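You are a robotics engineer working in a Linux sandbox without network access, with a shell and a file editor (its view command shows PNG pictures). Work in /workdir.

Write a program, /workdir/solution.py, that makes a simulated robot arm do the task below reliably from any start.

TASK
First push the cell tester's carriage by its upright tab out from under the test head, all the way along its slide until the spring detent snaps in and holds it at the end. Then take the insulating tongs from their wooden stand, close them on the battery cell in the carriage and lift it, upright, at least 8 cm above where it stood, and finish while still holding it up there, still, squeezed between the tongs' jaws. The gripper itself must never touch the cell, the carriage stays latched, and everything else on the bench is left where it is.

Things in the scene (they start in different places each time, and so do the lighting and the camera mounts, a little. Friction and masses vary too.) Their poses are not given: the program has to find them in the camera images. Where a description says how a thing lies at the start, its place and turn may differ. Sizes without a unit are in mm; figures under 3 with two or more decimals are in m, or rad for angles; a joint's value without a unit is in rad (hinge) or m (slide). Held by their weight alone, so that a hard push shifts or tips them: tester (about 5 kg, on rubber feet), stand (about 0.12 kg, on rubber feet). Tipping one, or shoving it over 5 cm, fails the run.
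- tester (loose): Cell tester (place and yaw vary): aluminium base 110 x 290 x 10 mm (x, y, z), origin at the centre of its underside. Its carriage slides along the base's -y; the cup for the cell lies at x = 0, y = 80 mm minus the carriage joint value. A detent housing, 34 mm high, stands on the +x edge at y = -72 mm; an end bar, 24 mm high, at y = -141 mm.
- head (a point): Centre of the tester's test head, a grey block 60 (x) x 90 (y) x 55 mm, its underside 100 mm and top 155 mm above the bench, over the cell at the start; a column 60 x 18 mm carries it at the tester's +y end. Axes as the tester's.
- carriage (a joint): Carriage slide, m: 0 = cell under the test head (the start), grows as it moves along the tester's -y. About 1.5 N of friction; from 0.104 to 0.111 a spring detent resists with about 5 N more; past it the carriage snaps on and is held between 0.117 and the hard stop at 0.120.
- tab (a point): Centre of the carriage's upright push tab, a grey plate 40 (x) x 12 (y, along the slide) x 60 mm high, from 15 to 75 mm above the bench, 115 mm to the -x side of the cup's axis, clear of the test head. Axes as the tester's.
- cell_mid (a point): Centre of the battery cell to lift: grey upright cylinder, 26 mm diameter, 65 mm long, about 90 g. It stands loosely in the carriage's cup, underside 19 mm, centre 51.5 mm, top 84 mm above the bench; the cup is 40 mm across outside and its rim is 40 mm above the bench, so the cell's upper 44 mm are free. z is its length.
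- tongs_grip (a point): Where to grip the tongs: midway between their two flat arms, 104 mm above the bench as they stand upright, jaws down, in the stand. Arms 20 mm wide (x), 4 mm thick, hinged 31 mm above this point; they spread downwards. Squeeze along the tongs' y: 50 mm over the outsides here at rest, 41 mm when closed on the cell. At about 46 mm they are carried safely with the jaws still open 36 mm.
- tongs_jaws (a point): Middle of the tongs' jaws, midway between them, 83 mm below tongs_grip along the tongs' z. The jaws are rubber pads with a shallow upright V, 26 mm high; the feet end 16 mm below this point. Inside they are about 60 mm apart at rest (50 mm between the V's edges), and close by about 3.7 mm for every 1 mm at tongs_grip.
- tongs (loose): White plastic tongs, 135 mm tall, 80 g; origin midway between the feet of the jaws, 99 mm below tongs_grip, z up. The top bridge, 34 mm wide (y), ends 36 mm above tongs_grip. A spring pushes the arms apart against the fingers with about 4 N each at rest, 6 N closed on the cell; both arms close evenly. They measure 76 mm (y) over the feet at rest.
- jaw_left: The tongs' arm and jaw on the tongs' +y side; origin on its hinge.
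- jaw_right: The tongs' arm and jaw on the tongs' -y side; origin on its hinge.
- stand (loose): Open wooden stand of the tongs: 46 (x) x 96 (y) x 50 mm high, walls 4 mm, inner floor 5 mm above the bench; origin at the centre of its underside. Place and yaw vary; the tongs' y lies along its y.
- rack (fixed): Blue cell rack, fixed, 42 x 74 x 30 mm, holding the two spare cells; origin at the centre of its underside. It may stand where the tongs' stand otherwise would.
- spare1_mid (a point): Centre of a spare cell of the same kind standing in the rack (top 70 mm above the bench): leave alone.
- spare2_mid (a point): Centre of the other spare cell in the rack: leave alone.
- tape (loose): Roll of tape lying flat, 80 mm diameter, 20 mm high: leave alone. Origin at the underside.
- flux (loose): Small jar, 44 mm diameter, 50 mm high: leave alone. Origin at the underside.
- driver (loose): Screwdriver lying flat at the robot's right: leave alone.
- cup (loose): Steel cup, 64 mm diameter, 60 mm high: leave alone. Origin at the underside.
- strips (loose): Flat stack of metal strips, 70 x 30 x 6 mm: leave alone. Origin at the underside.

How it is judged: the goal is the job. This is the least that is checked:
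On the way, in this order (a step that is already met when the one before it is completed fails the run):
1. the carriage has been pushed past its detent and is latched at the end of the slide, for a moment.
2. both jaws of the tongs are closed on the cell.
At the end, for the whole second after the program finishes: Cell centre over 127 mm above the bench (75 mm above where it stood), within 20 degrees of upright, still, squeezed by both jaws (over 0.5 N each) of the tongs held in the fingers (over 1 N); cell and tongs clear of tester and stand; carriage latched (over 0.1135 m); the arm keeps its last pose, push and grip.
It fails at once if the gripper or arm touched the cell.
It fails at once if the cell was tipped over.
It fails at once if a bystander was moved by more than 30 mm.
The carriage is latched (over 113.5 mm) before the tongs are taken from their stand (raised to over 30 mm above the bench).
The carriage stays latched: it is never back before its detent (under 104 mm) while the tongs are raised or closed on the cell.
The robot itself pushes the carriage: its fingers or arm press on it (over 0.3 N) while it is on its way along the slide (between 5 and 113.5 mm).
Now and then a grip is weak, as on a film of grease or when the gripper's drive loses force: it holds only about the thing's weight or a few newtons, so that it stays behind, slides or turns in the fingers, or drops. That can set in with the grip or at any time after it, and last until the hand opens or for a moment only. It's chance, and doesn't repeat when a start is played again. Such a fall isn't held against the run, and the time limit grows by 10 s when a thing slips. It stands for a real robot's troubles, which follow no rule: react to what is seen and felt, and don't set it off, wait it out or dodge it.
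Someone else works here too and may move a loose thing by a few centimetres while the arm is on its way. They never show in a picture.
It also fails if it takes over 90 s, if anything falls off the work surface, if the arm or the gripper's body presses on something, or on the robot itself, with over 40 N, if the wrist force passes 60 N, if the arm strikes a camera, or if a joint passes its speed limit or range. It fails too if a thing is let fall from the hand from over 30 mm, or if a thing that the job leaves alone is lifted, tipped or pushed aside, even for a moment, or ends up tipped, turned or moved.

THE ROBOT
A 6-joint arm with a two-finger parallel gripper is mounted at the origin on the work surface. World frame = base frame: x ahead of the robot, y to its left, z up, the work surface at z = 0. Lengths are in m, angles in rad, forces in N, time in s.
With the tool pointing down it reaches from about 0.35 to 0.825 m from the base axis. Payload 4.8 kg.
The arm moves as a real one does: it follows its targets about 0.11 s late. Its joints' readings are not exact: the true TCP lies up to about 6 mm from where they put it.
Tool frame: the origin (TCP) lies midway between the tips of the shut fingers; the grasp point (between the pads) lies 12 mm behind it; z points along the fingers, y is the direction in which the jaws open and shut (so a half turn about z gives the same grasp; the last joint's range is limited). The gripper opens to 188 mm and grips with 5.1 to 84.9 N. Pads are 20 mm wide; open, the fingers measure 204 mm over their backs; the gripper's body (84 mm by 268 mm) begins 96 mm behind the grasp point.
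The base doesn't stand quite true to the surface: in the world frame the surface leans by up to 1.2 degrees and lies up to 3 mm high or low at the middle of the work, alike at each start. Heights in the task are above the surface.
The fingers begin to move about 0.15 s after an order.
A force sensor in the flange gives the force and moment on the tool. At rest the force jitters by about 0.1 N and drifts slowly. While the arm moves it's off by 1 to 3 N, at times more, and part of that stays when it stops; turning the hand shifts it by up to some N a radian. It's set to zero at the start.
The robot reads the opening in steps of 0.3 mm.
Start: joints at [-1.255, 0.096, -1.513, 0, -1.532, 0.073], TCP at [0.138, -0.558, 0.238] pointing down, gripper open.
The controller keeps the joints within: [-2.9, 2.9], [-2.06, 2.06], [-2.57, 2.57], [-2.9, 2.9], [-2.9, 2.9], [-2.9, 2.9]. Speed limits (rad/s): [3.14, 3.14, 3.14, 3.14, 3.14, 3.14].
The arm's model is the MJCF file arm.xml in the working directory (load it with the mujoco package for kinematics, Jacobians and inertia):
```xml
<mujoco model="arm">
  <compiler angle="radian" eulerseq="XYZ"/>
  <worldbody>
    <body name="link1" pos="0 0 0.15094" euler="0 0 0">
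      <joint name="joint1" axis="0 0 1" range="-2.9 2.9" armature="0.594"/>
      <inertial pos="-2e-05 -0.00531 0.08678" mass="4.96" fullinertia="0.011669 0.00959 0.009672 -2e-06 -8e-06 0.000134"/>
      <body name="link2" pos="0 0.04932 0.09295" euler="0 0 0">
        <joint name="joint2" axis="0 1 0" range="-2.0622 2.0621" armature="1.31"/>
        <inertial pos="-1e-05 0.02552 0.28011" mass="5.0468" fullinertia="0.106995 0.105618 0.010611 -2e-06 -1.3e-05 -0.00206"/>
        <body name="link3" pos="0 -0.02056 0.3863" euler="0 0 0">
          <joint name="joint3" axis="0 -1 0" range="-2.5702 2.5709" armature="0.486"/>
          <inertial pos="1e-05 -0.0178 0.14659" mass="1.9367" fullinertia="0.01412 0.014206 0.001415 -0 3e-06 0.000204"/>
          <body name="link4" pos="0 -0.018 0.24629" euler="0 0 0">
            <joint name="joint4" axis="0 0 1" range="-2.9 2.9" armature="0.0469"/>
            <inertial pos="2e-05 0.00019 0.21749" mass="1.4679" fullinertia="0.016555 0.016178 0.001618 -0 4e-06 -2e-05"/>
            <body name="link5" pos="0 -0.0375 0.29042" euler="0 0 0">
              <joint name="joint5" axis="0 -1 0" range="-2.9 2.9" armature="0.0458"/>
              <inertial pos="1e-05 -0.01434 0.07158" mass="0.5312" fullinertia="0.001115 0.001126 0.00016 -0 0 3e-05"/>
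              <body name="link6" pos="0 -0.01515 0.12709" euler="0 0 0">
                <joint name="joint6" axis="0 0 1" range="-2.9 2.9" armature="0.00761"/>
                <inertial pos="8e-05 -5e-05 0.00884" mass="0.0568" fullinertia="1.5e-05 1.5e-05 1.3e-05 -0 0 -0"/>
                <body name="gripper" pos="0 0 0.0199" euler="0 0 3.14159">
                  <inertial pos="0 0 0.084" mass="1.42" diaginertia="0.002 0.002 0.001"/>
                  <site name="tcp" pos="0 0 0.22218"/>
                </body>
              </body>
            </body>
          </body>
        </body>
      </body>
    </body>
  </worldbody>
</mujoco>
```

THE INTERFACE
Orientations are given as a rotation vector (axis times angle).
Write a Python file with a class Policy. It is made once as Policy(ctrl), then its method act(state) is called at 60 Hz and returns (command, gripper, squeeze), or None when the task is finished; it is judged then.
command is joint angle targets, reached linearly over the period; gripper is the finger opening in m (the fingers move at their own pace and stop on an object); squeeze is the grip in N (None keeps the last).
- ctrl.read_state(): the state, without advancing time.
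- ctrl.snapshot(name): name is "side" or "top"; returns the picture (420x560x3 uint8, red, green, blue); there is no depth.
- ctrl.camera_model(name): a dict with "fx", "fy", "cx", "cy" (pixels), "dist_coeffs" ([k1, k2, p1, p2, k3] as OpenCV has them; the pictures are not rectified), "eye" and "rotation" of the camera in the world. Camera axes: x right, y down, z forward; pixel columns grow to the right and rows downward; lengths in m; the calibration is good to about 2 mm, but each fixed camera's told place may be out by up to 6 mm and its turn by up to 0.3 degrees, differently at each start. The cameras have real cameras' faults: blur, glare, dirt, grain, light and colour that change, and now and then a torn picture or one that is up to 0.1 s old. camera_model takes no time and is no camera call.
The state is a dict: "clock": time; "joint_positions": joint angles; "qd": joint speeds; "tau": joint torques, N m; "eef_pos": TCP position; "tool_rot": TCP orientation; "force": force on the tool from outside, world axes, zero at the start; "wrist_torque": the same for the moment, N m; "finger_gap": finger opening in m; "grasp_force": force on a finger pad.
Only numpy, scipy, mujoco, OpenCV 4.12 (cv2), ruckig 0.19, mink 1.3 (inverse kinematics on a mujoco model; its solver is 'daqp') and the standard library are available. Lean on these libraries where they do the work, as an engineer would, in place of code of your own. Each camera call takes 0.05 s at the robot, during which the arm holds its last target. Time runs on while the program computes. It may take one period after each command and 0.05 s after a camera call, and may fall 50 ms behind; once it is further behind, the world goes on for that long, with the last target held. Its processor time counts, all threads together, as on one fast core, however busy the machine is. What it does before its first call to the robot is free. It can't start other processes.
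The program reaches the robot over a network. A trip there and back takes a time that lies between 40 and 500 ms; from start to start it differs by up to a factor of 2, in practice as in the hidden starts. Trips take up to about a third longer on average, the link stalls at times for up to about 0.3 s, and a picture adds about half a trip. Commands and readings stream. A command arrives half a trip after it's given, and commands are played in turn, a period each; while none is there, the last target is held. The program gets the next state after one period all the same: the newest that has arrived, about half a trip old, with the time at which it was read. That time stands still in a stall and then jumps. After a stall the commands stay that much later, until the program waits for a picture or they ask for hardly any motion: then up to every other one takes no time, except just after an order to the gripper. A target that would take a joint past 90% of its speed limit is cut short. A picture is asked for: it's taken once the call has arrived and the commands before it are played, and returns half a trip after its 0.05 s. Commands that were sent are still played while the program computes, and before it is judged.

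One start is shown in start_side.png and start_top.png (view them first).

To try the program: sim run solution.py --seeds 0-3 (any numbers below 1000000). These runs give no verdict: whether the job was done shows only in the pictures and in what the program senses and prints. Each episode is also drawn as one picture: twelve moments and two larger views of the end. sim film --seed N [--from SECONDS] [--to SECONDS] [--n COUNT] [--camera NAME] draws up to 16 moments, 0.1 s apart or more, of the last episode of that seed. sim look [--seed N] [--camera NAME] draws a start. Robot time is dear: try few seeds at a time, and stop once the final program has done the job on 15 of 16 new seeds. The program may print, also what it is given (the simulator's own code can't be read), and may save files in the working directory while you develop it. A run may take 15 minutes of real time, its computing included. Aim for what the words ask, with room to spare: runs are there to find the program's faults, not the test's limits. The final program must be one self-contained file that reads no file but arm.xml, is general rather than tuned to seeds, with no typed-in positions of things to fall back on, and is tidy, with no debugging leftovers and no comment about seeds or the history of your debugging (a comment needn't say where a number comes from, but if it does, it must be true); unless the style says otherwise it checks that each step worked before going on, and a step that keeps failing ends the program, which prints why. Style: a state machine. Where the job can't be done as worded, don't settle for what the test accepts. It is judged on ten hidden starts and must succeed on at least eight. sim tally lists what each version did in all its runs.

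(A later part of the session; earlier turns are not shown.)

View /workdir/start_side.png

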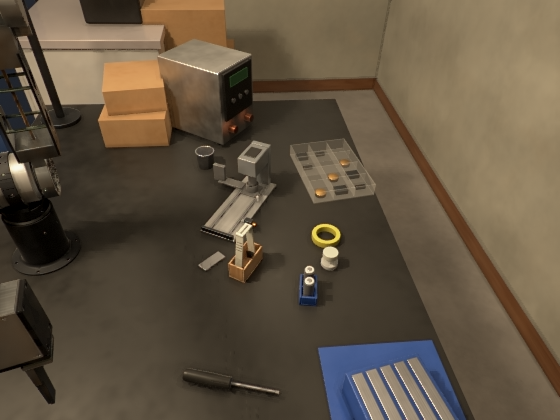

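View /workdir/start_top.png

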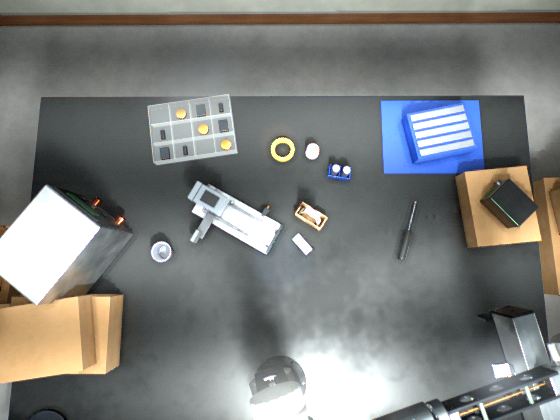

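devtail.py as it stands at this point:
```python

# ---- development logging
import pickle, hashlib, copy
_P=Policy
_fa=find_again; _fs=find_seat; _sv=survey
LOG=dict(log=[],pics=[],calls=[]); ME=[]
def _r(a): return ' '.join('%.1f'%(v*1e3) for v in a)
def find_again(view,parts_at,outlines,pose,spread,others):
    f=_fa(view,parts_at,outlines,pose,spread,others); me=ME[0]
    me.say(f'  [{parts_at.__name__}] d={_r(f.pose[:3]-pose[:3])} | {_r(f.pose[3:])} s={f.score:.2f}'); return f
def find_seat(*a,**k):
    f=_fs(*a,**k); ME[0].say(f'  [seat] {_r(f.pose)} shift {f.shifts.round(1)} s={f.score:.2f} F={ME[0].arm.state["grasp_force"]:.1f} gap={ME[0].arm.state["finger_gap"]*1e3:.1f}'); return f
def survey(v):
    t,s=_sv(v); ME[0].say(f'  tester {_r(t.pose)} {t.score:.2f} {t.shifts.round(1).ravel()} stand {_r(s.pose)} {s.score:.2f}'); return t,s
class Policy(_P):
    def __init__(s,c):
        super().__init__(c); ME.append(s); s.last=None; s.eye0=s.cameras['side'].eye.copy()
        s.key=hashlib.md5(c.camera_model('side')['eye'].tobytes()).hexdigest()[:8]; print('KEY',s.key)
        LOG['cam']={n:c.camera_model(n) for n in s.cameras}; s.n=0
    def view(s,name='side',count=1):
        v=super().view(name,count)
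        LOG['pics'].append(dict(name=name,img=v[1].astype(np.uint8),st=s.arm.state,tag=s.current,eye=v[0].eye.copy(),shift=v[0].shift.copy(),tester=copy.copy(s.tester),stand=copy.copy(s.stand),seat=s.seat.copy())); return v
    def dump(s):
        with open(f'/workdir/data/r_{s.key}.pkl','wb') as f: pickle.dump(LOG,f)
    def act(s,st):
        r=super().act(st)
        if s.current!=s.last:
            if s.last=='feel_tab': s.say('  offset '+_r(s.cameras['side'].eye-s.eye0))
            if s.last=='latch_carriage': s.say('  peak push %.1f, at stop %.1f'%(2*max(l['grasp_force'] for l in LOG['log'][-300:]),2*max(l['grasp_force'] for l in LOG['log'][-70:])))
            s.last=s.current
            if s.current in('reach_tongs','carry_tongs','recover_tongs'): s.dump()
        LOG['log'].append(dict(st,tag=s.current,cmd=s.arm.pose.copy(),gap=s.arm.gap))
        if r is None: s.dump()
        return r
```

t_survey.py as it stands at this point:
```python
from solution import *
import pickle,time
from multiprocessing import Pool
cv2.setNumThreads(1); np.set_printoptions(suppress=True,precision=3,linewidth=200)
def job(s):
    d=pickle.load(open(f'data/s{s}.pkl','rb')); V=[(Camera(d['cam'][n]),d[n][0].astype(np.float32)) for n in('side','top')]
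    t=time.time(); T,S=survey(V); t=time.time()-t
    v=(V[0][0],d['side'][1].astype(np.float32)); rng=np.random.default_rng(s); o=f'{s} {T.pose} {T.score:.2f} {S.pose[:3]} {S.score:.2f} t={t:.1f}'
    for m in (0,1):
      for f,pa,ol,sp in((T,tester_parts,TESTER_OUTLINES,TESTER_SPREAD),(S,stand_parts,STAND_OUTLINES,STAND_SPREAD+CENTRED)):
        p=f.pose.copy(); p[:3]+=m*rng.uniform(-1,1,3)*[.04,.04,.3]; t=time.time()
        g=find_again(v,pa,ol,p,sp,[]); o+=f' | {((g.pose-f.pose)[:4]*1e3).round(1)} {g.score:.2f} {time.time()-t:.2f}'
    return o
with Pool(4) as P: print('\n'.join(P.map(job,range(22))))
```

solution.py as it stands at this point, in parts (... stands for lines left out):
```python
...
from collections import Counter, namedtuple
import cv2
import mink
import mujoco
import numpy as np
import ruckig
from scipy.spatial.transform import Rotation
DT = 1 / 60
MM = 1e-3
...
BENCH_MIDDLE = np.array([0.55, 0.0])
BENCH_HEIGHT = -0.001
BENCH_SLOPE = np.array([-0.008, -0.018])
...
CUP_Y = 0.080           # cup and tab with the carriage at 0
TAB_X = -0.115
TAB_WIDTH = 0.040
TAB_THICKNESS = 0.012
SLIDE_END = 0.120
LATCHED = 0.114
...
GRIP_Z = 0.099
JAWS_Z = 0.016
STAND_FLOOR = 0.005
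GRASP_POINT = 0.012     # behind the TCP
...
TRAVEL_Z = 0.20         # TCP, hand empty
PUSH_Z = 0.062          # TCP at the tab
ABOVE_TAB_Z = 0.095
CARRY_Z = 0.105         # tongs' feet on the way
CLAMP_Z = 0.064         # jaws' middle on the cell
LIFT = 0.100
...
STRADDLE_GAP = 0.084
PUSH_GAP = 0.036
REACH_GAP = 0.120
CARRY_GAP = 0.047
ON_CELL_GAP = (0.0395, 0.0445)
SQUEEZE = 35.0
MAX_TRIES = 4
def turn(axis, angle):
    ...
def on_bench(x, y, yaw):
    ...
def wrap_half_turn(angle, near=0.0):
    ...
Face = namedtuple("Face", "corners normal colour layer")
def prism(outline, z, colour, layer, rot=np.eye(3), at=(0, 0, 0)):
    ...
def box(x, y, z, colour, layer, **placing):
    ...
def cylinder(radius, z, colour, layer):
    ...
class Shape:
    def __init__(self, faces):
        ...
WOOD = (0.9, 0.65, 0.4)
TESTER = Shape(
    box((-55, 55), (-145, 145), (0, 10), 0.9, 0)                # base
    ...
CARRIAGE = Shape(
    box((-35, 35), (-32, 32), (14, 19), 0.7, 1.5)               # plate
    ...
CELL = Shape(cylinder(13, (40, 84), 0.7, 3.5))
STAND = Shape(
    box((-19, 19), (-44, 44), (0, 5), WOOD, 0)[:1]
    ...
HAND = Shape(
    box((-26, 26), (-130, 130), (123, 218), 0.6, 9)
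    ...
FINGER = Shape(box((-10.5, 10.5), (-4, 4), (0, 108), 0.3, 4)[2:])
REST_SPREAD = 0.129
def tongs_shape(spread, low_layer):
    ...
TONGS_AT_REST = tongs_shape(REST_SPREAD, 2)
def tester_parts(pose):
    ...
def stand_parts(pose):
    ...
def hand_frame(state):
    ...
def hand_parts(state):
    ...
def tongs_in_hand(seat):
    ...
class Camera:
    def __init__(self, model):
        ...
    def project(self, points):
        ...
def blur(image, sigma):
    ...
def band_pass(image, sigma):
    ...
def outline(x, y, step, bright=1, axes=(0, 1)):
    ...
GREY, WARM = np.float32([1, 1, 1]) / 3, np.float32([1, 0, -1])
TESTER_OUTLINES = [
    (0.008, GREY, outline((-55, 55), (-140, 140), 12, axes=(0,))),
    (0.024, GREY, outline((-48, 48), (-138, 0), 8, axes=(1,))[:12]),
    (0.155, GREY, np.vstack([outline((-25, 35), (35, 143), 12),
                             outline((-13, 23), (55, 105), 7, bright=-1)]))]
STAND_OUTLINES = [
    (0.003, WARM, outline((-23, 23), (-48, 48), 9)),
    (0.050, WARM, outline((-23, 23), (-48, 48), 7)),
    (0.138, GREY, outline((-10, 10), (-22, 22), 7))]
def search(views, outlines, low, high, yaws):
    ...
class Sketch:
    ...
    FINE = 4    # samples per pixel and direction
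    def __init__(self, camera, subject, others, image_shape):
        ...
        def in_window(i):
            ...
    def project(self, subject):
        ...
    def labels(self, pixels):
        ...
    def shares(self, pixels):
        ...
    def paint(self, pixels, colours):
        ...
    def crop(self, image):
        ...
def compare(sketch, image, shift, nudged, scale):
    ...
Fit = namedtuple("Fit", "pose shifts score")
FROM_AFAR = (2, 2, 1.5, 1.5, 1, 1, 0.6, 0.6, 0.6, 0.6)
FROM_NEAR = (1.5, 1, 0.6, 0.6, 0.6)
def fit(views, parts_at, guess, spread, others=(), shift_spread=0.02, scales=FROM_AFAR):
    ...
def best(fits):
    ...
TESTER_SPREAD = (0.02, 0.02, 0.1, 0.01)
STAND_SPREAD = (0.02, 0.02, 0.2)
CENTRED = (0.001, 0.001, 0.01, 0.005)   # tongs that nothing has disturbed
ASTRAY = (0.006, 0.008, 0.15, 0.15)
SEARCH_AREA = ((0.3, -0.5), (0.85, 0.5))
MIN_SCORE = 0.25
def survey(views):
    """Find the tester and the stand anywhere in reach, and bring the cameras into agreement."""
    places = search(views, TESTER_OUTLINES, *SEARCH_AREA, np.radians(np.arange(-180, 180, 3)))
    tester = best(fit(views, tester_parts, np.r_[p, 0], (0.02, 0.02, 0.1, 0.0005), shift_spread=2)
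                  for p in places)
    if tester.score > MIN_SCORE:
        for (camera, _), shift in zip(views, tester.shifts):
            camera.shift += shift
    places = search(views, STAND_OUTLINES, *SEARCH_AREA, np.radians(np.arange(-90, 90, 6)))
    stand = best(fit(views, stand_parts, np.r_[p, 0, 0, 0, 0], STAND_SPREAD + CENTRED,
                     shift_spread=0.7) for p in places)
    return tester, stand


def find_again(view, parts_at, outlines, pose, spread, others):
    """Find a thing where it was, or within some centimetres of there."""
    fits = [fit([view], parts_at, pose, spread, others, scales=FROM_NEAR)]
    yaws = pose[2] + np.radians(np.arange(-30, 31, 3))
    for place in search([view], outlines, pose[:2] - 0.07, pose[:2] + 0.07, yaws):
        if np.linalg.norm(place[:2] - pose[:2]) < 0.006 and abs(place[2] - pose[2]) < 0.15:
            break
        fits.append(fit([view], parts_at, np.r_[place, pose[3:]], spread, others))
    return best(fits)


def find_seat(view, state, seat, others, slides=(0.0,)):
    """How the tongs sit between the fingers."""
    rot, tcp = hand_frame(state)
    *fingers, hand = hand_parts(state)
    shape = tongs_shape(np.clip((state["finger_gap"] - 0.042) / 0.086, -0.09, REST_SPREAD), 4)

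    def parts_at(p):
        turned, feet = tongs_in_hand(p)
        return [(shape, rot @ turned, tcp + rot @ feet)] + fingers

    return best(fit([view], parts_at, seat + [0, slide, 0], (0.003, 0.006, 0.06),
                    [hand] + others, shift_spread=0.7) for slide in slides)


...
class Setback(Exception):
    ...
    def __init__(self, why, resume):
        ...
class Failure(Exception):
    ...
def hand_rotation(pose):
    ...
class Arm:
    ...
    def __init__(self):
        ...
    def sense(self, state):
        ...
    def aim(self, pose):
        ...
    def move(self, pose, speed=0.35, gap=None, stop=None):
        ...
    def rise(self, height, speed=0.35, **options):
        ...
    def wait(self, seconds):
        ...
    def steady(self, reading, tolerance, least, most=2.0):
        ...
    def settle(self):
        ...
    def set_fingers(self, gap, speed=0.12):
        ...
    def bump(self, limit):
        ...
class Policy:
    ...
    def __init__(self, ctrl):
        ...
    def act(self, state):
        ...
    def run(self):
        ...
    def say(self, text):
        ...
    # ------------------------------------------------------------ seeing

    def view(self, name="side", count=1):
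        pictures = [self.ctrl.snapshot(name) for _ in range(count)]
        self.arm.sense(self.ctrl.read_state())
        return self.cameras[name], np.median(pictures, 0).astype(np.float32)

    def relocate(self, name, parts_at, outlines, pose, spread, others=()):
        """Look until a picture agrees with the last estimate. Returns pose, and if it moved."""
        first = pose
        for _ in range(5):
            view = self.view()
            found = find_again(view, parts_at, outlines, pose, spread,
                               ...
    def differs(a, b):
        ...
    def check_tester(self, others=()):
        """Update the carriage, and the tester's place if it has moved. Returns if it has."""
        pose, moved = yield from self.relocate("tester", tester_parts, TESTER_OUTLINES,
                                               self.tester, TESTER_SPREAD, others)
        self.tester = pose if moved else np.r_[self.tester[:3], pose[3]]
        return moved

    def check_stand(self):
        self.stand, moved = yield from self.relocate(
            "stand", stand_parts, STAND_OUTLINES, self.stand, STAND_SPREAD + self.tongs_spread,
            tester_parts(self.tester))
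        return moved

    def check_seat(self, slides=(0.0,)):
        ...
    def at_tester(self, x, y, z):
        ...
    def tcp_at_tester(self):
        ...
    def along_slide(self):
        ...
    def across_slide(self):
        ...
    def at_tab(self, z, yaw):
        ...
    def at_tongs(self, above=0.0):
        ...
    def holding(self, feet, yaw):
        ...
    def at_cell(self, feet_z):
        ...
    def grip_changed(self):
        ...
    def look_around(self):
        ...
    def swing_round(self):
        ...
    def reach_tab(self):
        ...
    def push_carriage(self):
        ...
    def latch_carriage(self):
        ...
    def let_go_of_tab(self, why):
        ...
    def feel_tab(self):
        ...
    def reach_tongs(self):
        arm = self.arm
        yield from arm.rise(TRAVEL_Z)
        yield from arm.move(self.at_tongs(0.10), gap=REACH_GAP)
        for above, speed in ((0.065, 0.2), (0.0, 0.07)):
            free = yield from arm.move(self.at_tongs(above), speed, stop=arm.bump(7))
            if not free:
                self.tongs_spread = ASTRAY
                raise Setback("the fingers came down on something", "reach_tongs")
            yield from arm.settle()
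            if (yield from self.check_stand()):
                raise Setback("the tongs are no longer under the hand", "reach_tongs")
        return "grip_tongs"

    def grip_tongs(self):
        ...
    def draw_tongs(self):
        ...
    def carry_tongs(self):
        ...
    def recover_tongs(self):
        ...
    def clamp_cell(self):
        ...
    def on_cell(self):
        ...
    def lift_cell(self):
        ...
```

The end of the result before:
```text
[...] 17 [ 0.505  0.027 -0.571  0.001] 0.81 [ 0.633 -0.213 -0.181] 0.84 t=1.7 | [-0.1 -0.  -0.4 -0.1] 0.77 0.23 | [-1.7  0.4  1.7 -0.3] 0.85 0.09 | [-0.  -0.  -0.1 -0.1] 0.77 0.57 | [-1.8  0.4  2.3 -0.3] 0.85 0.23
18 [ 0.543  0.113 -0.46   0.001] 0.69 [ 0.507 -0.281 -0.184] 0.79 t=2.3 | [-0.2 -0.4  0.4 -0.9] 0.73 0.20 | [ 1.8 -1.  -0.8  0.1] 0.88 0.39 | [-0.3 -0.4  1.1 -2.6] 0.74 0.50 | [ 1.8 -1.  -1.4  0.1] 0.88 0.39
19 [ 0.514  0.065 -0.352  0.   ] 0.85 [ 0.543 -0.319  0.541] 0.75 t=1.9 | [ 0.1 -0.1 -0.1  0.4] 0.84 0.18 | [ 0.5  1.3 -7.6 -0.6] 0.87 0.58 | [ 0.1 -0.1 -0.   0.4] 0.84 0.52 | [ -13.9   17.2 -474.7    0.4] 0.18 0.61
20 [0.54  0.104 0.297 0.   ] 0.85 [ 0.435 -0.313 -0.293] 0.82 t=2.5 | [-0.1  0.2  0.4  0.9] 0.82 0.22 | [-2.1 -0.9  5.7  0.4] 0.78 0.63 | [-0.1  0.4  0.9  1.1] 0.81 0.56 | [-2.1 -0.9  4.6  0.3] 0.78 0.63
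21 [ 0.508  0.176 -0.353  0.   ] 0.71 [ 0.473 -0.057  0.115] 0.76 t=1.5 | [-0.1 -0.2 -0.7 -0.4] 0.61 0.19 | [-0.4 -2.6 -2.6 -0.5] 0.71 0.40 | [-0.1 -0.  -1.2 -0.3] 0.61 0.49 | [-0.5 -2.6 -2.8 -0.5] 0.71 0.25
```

```bash
cd /workdir; python - <<'E'
t=open('solution.py').read()
a=t.index("def find_again"); b=t.index("def find_seat")
t=t[:a]+'''def slide_sketch(view, parts_at, pose, others, reach=26):
    """Poses within `reach` pixels and half a radian of this one, by how well they match."""
    camera, image = view
    detail = band_pass(image, 1.0)
    detail /= np.sqrt(blur((detail ** 2).sum(2), 3.0) + 20)[..., None]
    detail = cv2.copyMakeBorder(detail, *[reach] * 4, cv2.BORDER_CONSTANT)
    here, *beside = camera.project(np.array([on_bench(*pose[:3] + d)[1] + [0, 0, 0.04]
                                             for d in MM * np.eye(4, 3, -1)]))
    per_pixel = MM * np.linalg.inv((beside[:2] - here).T)
    matches = []
    for yaw in np.linspace(-0.5, 0.5, 9):
        guess = pose.copy()
        guess[2] += yaw
        sketch = Sketch(camera, parts_at(guess), [], image.shape)
        pattern = band_pass(sketch.paint(sketch.pixels, sketch.colours), 1.2)
        (left, top), (right, bottom) = sketch.low, sketch.high + 2 * reach
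        match = cv2.matchTemplate(detail[top:bottom, left:right], pattern, cv2.TM_CCORR)
        _, peak, _, where = cv2.minMaxLoc(match)
        guess[:2] += per_pixel @ (np.array(where) - reach)
        matches.append((peak / np.linalg.norm(pattern), guess))
    return [guess for _, guess in sorted(matches, key=lambda m: -m[0])]


def find_again(view, parts_at, pose, spread, others):
    """Find a thing where it was, or within some centimetres of there."""
    fits = [fit([view], parts_at, pose, spread, others, scales=FROM_NEAR)]
    for guess in slide_sketch(view, parts_at, pose, others)[:2]:
        if np.linalg.norm(guess[:2] - pose[:2]) < 0.005 and abs(guess[2] - pose[2]) < 0.1:
            break
        fits.append(fit([view], parts_at, guess, spread, others))
    return best(fits)


'''+t[b:]
t=t.replace("def slide_sketch(view, parts_at, pose, others, reach","def slide_sketch(view, parts_at, pose, reach").replace("slide_sketch(view, parts_at, pose, others)","slide_sketch(view, parts_at, pose)")
t=t.replace("parts_at, outlines, pose","parts_at, pose").replace("tester_parts, TESTER_OUTLINES,","tester_parts,").replace("stand_parts, STAND_OUTLINES, self","stand_parts, self")
t=t.replace('''            if (yield from self.check_stand()):
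''','''            if (yield from self.check_stand()) > 0.008:
''').replace('''        self.stand, moved = yield from self.relocate(''','''        """Update the stand and the tongs in it. Returns how far the place to grip has moved."""
        before = self.at_tongs()
        self.stand, _ = yield from self.relocate(''').replace('''            tester_parts(self.tester))
        return moved''','''            tester_parts(self.tester))
        return np.linalg.norm((self.at_tongs() - before)[:4] * [1, 1, 1, 0.05])''')
open('solution.py','w').write(t)
t=open('devtail.py').read().replace("parts_at,outlines,","parts_at,"); open('devtail.py','w').write(t)
t=open('t_survey.py').read().replace("pa,ol,p,sp","pa,p,sp").replace("(0,1):","(0,1,1,1):").replace("{((g.pose-f.pose)[:4]*1e3).round(1)} {g.score:.2f} {time.time()-t:.2f}","{np.abs((g.pose-f.pose)[:3]*[1e3,1e3,1e2]).max():.1f} {g.score:.2f} {time.time()-t:.2f}").replace("{T.pose} ","").replace("{S.pose[:3]} ",""); open('t_survey.py','w').write(t)
E
export OMP_NUM_THREADS=1 OPENBLAS_NUM_THREADS=1; python t_survey.py
```

```text
0 0.80 0.84 t=1.6 | 0.2 0.79 0.27 | 0.4 0.79 0.27 | 0.3 0.79 1.04 | 0.5 0.79 0.75 | 0.5 0.79 0.92 | 0.4 0.79 0.47 | 0.2 0.79 0.84 | 0.4 0.79 0.49
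1 0.75 0.81 t=1.5 | 0.5 0.69 0.27 | 1.4 0.78 0.15 | 0.5 0.69 0.96 | 1.4 0.78 0.48 | 0.5 0.69 0.92 | 1.4 0.78 0.49 | 0.5 0.69 0.96 | 1.4 0.78 0.39
2 0.76 0.78 t=2.1 | 0.3 0.78 0.25 | 2.0 0.74 0.13 | 0.3 0.78 0.90 | 2.1 0.74 0.42 | 0.3 0.78 0.84 | 2.1 0.74 0.41 | 0.3 0.78 0.87 | 2.1 0.74 0.40
3 0.78 0.85 t=1.8 | 0.4 0.74 0.27 | 1.2 0.88 0.14 | 0.4 0.74 1.10 | 1.2 0.88 0.50 | 0.4 0.74 1.07 | 1.2 0.88 0.50 | 0.4 0.74 1.03 | 1.2 0.88 0.47
4 0.78 0.79 t=1.7 | 0.5 0.69 0.25 | 2.6 0.84 0.13 | 0.7 0.70 0.88 | 2.7 0.84 0.41 | 0.7 0.70 0.93 | 2.7 0.84 0.36 | 0.7 0.70 0.85 | 2.7 0.84 0.39
5 0.73 0.76 t=1.8 | 0.4 0.78 0.26 | 1.8 0.69 0.16 | 0.4 0.77 0.85 | 1.8 0.69 0.54 | 0.4 0.77 0.83 | 1.9 0.69 0.55 | 0.4 0.78 0.85 | 1.8 0.69 0.58
6 0.78 0.84 t=2.2 | 0.4 0.78 0.25 | 0.6 0.88 0.14 | 0.4 0.78 0.87 | 1.0 0.89 0.45 | 0.4 0.78 0.83 | 1.0 0.89 0.41 | 0.4 0.78 0.87 | 1.0 0.89 0.44
7 0.82 0.87 t=1.5 | 0.4 0.82 0.19 | 1.8 0.87 0.11 | 0.4 0.82 0.82 | 1.7 0.88 0.39 | 0.4 0.82 0.78 | 1.7 0.88 0.40 | 0.4 0.82 0.77 | 1.8 0.88 0.42
8 0.88 0.86 t=1.9 | 0.1 0.88 0.27 | 1.3 0.88 0.15 | 0.6 0.87 0.92 | 1.5 0.88 0.34 | 0.5 0.87 0.71 | 1.4 0.88 0.38 | 0.3 0.88 0.92 | 1.5 0.88 0.34
9 0.67 0.74 t=1.5 | 0.5 0.80 0.24 | 2.0 0.86 0.14 | 0.6 0.80 0.81 | 2.3 0.87 0.46 | 0.6 0.80 0.78 | 2.3 0.87 0.43 | 0.6 0.80 0.75 | 2.4 0.87 0.46
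10 0.82 0.85 t=1.5 | 0.4 0.76 0.22 | 0.7 0.88 0.14 | 0.3 0.76 0.77 | 0.7 0.88 0.47 | 0.3 0.76 0.75 | 0.7 0.88 0.47 | 0.3 0.76 0.79 | 0.7 0.88 0.46
11 0.67 0.84 t=1.5 | 0.4 0.75 0.21 | 3.0 0.87 0.12 | 0.4 0.74 0.72 | 3.0 0.87 0.36 | 0.4 0.74 0.72 | 3.0 0.87 0.36 | 0.4 0.75 0.72 | 3.0 0.87 0.34
12 0.81 0.80 t=2.1 | 0.7 0.84 0.23 | 1.7 0.90 0.12 | 1.0 0.84 0.55 | 2.2 0.91 0.38 | 0.9 0.84 0.66 | 2.2 0.91 0.44 | 0.9 0.84 0.84 | 2.1 0.91 0.44
13 0.74 0.65 t=1.5 | 0.1 0.75 0.25 | 0.7 0.46 0.40 | 0.1 0.75 0.82 | 93.1 0.45 0.41 | 0.2 0.75 0.80 | 64.3 0.42 0.43 | 0.1 0.75 0.80 | 149.2 0.35 0.38
14 0.77 0.87 t=1.7 | 0.1 0.75 0.24 | 4.1 0.89 0.47 | 0.1 0.75 0.79 | 4.1 0.89 0.41 | 0.1 0.75 0.78 | 4.1 0.89 0.47 | 0.2 0.75 0.91 | 4.0 0.89 0.48
15 0.70 0.74 t=1.8 | 0.2 0.59 0.25 | 1.2 0.88 0.14 | 0.2 0.59 0.86 | 1.3 0.89 0.47 | 0.2 0.59 0.85 | 1.3 0.89 0.47 | 0.2 0.59 0.87 | 1.2 0.89 0.47
16 0.81 0.79 t=1.8 | 0.3 0.76 0.24 | 4.1 0.85 0.38 | 0.2 0.76 0.80 | 4.1 0.85 0.37 | 0.3 0.76 0.84 | 4.1 0.85 0.37 | 0.3 0.76 0.83 | 4.1 0.85 0.38
17 0.81 0.84 t=1.6 | 0.1 0.77 0.28 | 1.7 0.85 0.11 | 0.0 0.77 0.98 | 1.8 0.85 0.31 | 0.0 0.77 0.82 | 1.8 0.85 0.31 | 0.0 0.77 0.87 | 1.8 0.85 0.31
18 0.69 0.79 t=2.2 | 0.4 0.73 0.26 | 1.3 0.86 0.14 | 0.4 0.74 0.84 | 1.8 0.88 0.42 | 0.3 0.74 0.88 | 1.9 0.88 0.41 | 0.3 0.74 0.86 | 1.8 0.88 0.45
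19 0.85 0.75 t=1.8 | 0.1 0.84 0.25 | 1.3 0.87 0.15 | 0.2 0.84 0.87 | 1.3 0.87 0.56 | 0.2 0.84 0.85 | 1.3 0.87 0.47 | 0.4 0.84 0.79 | 1.3 0.87 0.46
20 0.85 0.82 t=2.4 | 0.2 0.82 0.26 | 2.1 0.78 0.14 | 0.1 0.82 0.97 | 2.1 0.78 0.51 | 0.0 0.82 0.93 | 2.1 0.78 0.50 | 0.1 0.82 0.94 | 2.1 0.78 0.49
21 0.71 0.76 t=1.5 | 0.2 0.61 0.22 | 2.6 0.71 0.13 | 0.3 0.61 0.81 | 2.6 0.71 0.40 | 0.3 0.61 0.83 | 2.5 0.71 0.41 | 0.3 0.61 0.73 | 2.6 0.71 0.36
```

```bash
cd /workdir; cat > t_stand.py <<'E'
from solution import *
import solution,pickle,time,sys
from multiprocessing import Pool
cv2.setNumThreads(1); np.set_printoptions(suppress=True,precision=3,linewidth=200)
def tr(a,k,g):
    m=a.mean(-1,keepdims=True); return (m+k*(a-m)).astype(np.float32)
C0=STAND.colours.copy()
def job(s):
    d=pickle.load(open(f'data/s{s}.pkl','rb')); V=[(Camera(d['cam'][n]),d[n][0].astype(np.float32)) for n in('side','top')]
    STAND.colours=C0; T,S=survey(V); o=f'{s:2d}'
    for k in (1,2.5,4):
      STAND.colours=tr(C0,k*.7,0)
      v=(V[0][0],tr(d['side'][1].astype(np.float32),k,0)); rng=np.random.default_rng(s); o+=' ||'
      for m in (0,1,1,1):
        p=S.pose.copy(); p[:3]+=m*rng.uniform(-1,1,3)*[.04,.04,.3]
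        g=find_again(v,stand_parts,p,STAND_SPREAD+CENTRED,tester_parts(T.pose)); o+=f' {np.abs((g.pose-S.pose)[:3]*[1e3,1e3,1e2]).max():5.1f} {g.score:.2f}'
    return o
with Pool(4) as P: print('\n'.join(P.map(job,range(22))))
E
export OMP_NUM_THREADS=1 OPENBLAS_NUM_THREADS=1; python t_stand.py
```

```text
 0 ||   0.5 0.80   0.5 0.80   0.5 0.80   0.5 0.80 ||   0.5 0.81   0.4 0.81   0.5 0.81   0.5 0.81 ||   0.5 0.81   0.5 0.81   0.5 0.81   0.5 0.81
 1 ||   1.4 0.78   1.4 0.78   1.4 0.78   1.4 0.78 ||   1.4 0.79   1.4 0.79   1.4 0.79   1.4 0.79 ||   1.3 0.80   1.3 0.80   1.3 0.80   1.3 0.80
 2 ||   2.0 0.74   2.1 0.74   2.0 0.74   2.2 0.74 ||   2.1 0.76   2.2 0.76   2.2 0.76   2.2 0.76 ||   2.3 0.78   2.3 0.78   2.3 0.78   2.3 0.78
 3 ||   1.1 0.88   1.2 0.88   1.2 0.88   1.2 0.88 ||   1.1 0.88   1.1 0.88   1.2 0.88   1.2 0.88 ||   1.1 0.88   1.2 0.88   1.2 0.88   1.2 0.88
 4 ||   2.6 0.84   2.7 0.84   2.7 0.84   2.7 0.84 ||   2.7 0.83   2.7 0.83   2.7 0.83   2.7 0.83 ||   2.7 0.82   2.7 0.82   2.7 0.82   2.7 0.82
 5 ||   1.8 0.69   1.8 0.69   1.8 0.69   1.8 0.69 ||   1.8 0.70   1.8 0.70   1.8 0.70   1.8 0.70 ||   1.7 0.73   1.7 0.73   1.7 0.73   1.7 0.73
 6 ||   0.6 0.88   1.0 0.89   1.1 0.89   1.0 0.89 ||   0.8 0.88   1.0 0.89   1.1 0.89   1.0 0.89 ||   0.9 0.88   1.0 0.88   1.0 0.88   1.0 0.88
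 7 ||   1.8 0.88   1.8 0.88   1.8 0.88   1.8 0.88 ||   1.9 0.87   1.9 0.87   1.9 0.87   1.9 0.87 ||   2.0 0.86   2.0 0.86   2.0 0.86   2.0 0.86
 8 ||   1.3 0.88   1.5 0.88   1.4 0.88   1.5 0.88 ||   1.3 0.88   1.4 0.88   1.4 0.88   1.4 0.88 ||   1.3 0.88   1.4 0.88   1.4 0.88   1.4 0.88
 9 ||   2.0 0.86   2.4 0.87   2.3 0.87   2.4 0.87 ||   2.0 0.86   2.3 0.87   2.3 0.87   2.3 0.87 ||   2.0 0.87   2.3 0.87   2.2 0.87   2.3 0.87
10 ||   0.7 0.88   0.7 0.88   0.7 0.88   0.7 0.88 ||   0.8 0.88   0.7 0.88   0.7 0.88   0.7 0.88 ||   0.8 0.87   0.7 0.87   0.7 0.87   0.7 0.87
11 ||   3.0 0.87   3.0 0.87   3.0 0.87   3.0 0.87 ||   2.9 0.87   3.0 0.87   3.0 0.87   3.0 0.87 ||   2.8 0.86   2.9 0.87   2.9 0.87   2.9 0.87
12 ||   1.7 0.90   2.1 0.91   2.2 0.91   2.2 0.91 ||   1.7 0.90   2.0 0.91   2.0 0.91   2.1 0.91 ||   1.7 0.90   1.9 0.90   1.9 0.90   1.9 0.90
13 ||   0.7 0.81  96.5 0.48  93.1 0.45  37.0 0.57 ||   0.7 0.81  88.4 0.43   0.7 0.81   0.7 0.81 ||   0.8 0.82   0.8 0.82   1.0 0.82   1.1 0.82
14 ||   4.0 0.89   4.1 0.89   4.0 0.89   4.0 0.89 ||   4.0 0.86   4.0 0.86   4.0 0.86   4.0 0.86 ||   3.9 0.82   3.9 0.82   3.9 0.82   3.9 0.82
15 ||   1.2 0.93   1.2 0.93   1.2 0.93   1.3 0.93 ||   1.2 0.93   1.2 0.93   1.2 0.93   1.2 0.93 ||   1.2 0.92   1.1 0.93   1.1 0.92   1.1 0.92
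16 ||   4.1 0.88   4.1 0.88   4.1 0.88   4.1 0.88 ||   4.1 0.89   4.1 0.89   4.0 0.89   4.1 0.89 ||   4.0 0.89   4.0 0.89   4.0 0.89   4.0 0.89
17 ||   1.7 0.85   1.8 0.85   1.8 0.85   1.8 0.85 ||   1.7 0.83   1.7 0.83   1.7 0.84   1.7 0.84 ||   1.6 0.82   1.7 0.82   1.7 0.82   1.7 0.82
18 ||   1.3 0.87   1.9 0.88   1.8 0.88   1.9 0.88 ||   1.4 0.84   1.8 0.85   1.8 0.85   1.8 0.85 ||   1.4 0.81   1.8 0.81   1.7 0.81   1.8 0.81
19 ||   1.3 0.87   1.4 0.88   1.4 0.87   1.3 0.87 ||   1.3 0.87   1.3 0.87   1.3 0.87   1.3 0.87 ||   1.3 0.87   1.3 0.87   1.3 0.87   1.3 0.87
20 ||   2.1 0.78   2.1 0.78   2.1 0.78   2.1 0.78 ||   2.1 0.78   2.1 0.78   2.1 0.78   2.1 0.78 ||   2.0 0.79   2.1 0.79   2.1 0.79   2.1 0.79
21 ||   2.5 0.80   2.6 0.80   2.7 0.80   2.6 0.80 ||   2.6 0.78   2.6 0.78   2.6 0.78   2.6 0.78 ||   2.6 0.76   2.7 0.76   2.6 0.76   2.7 0.76
```

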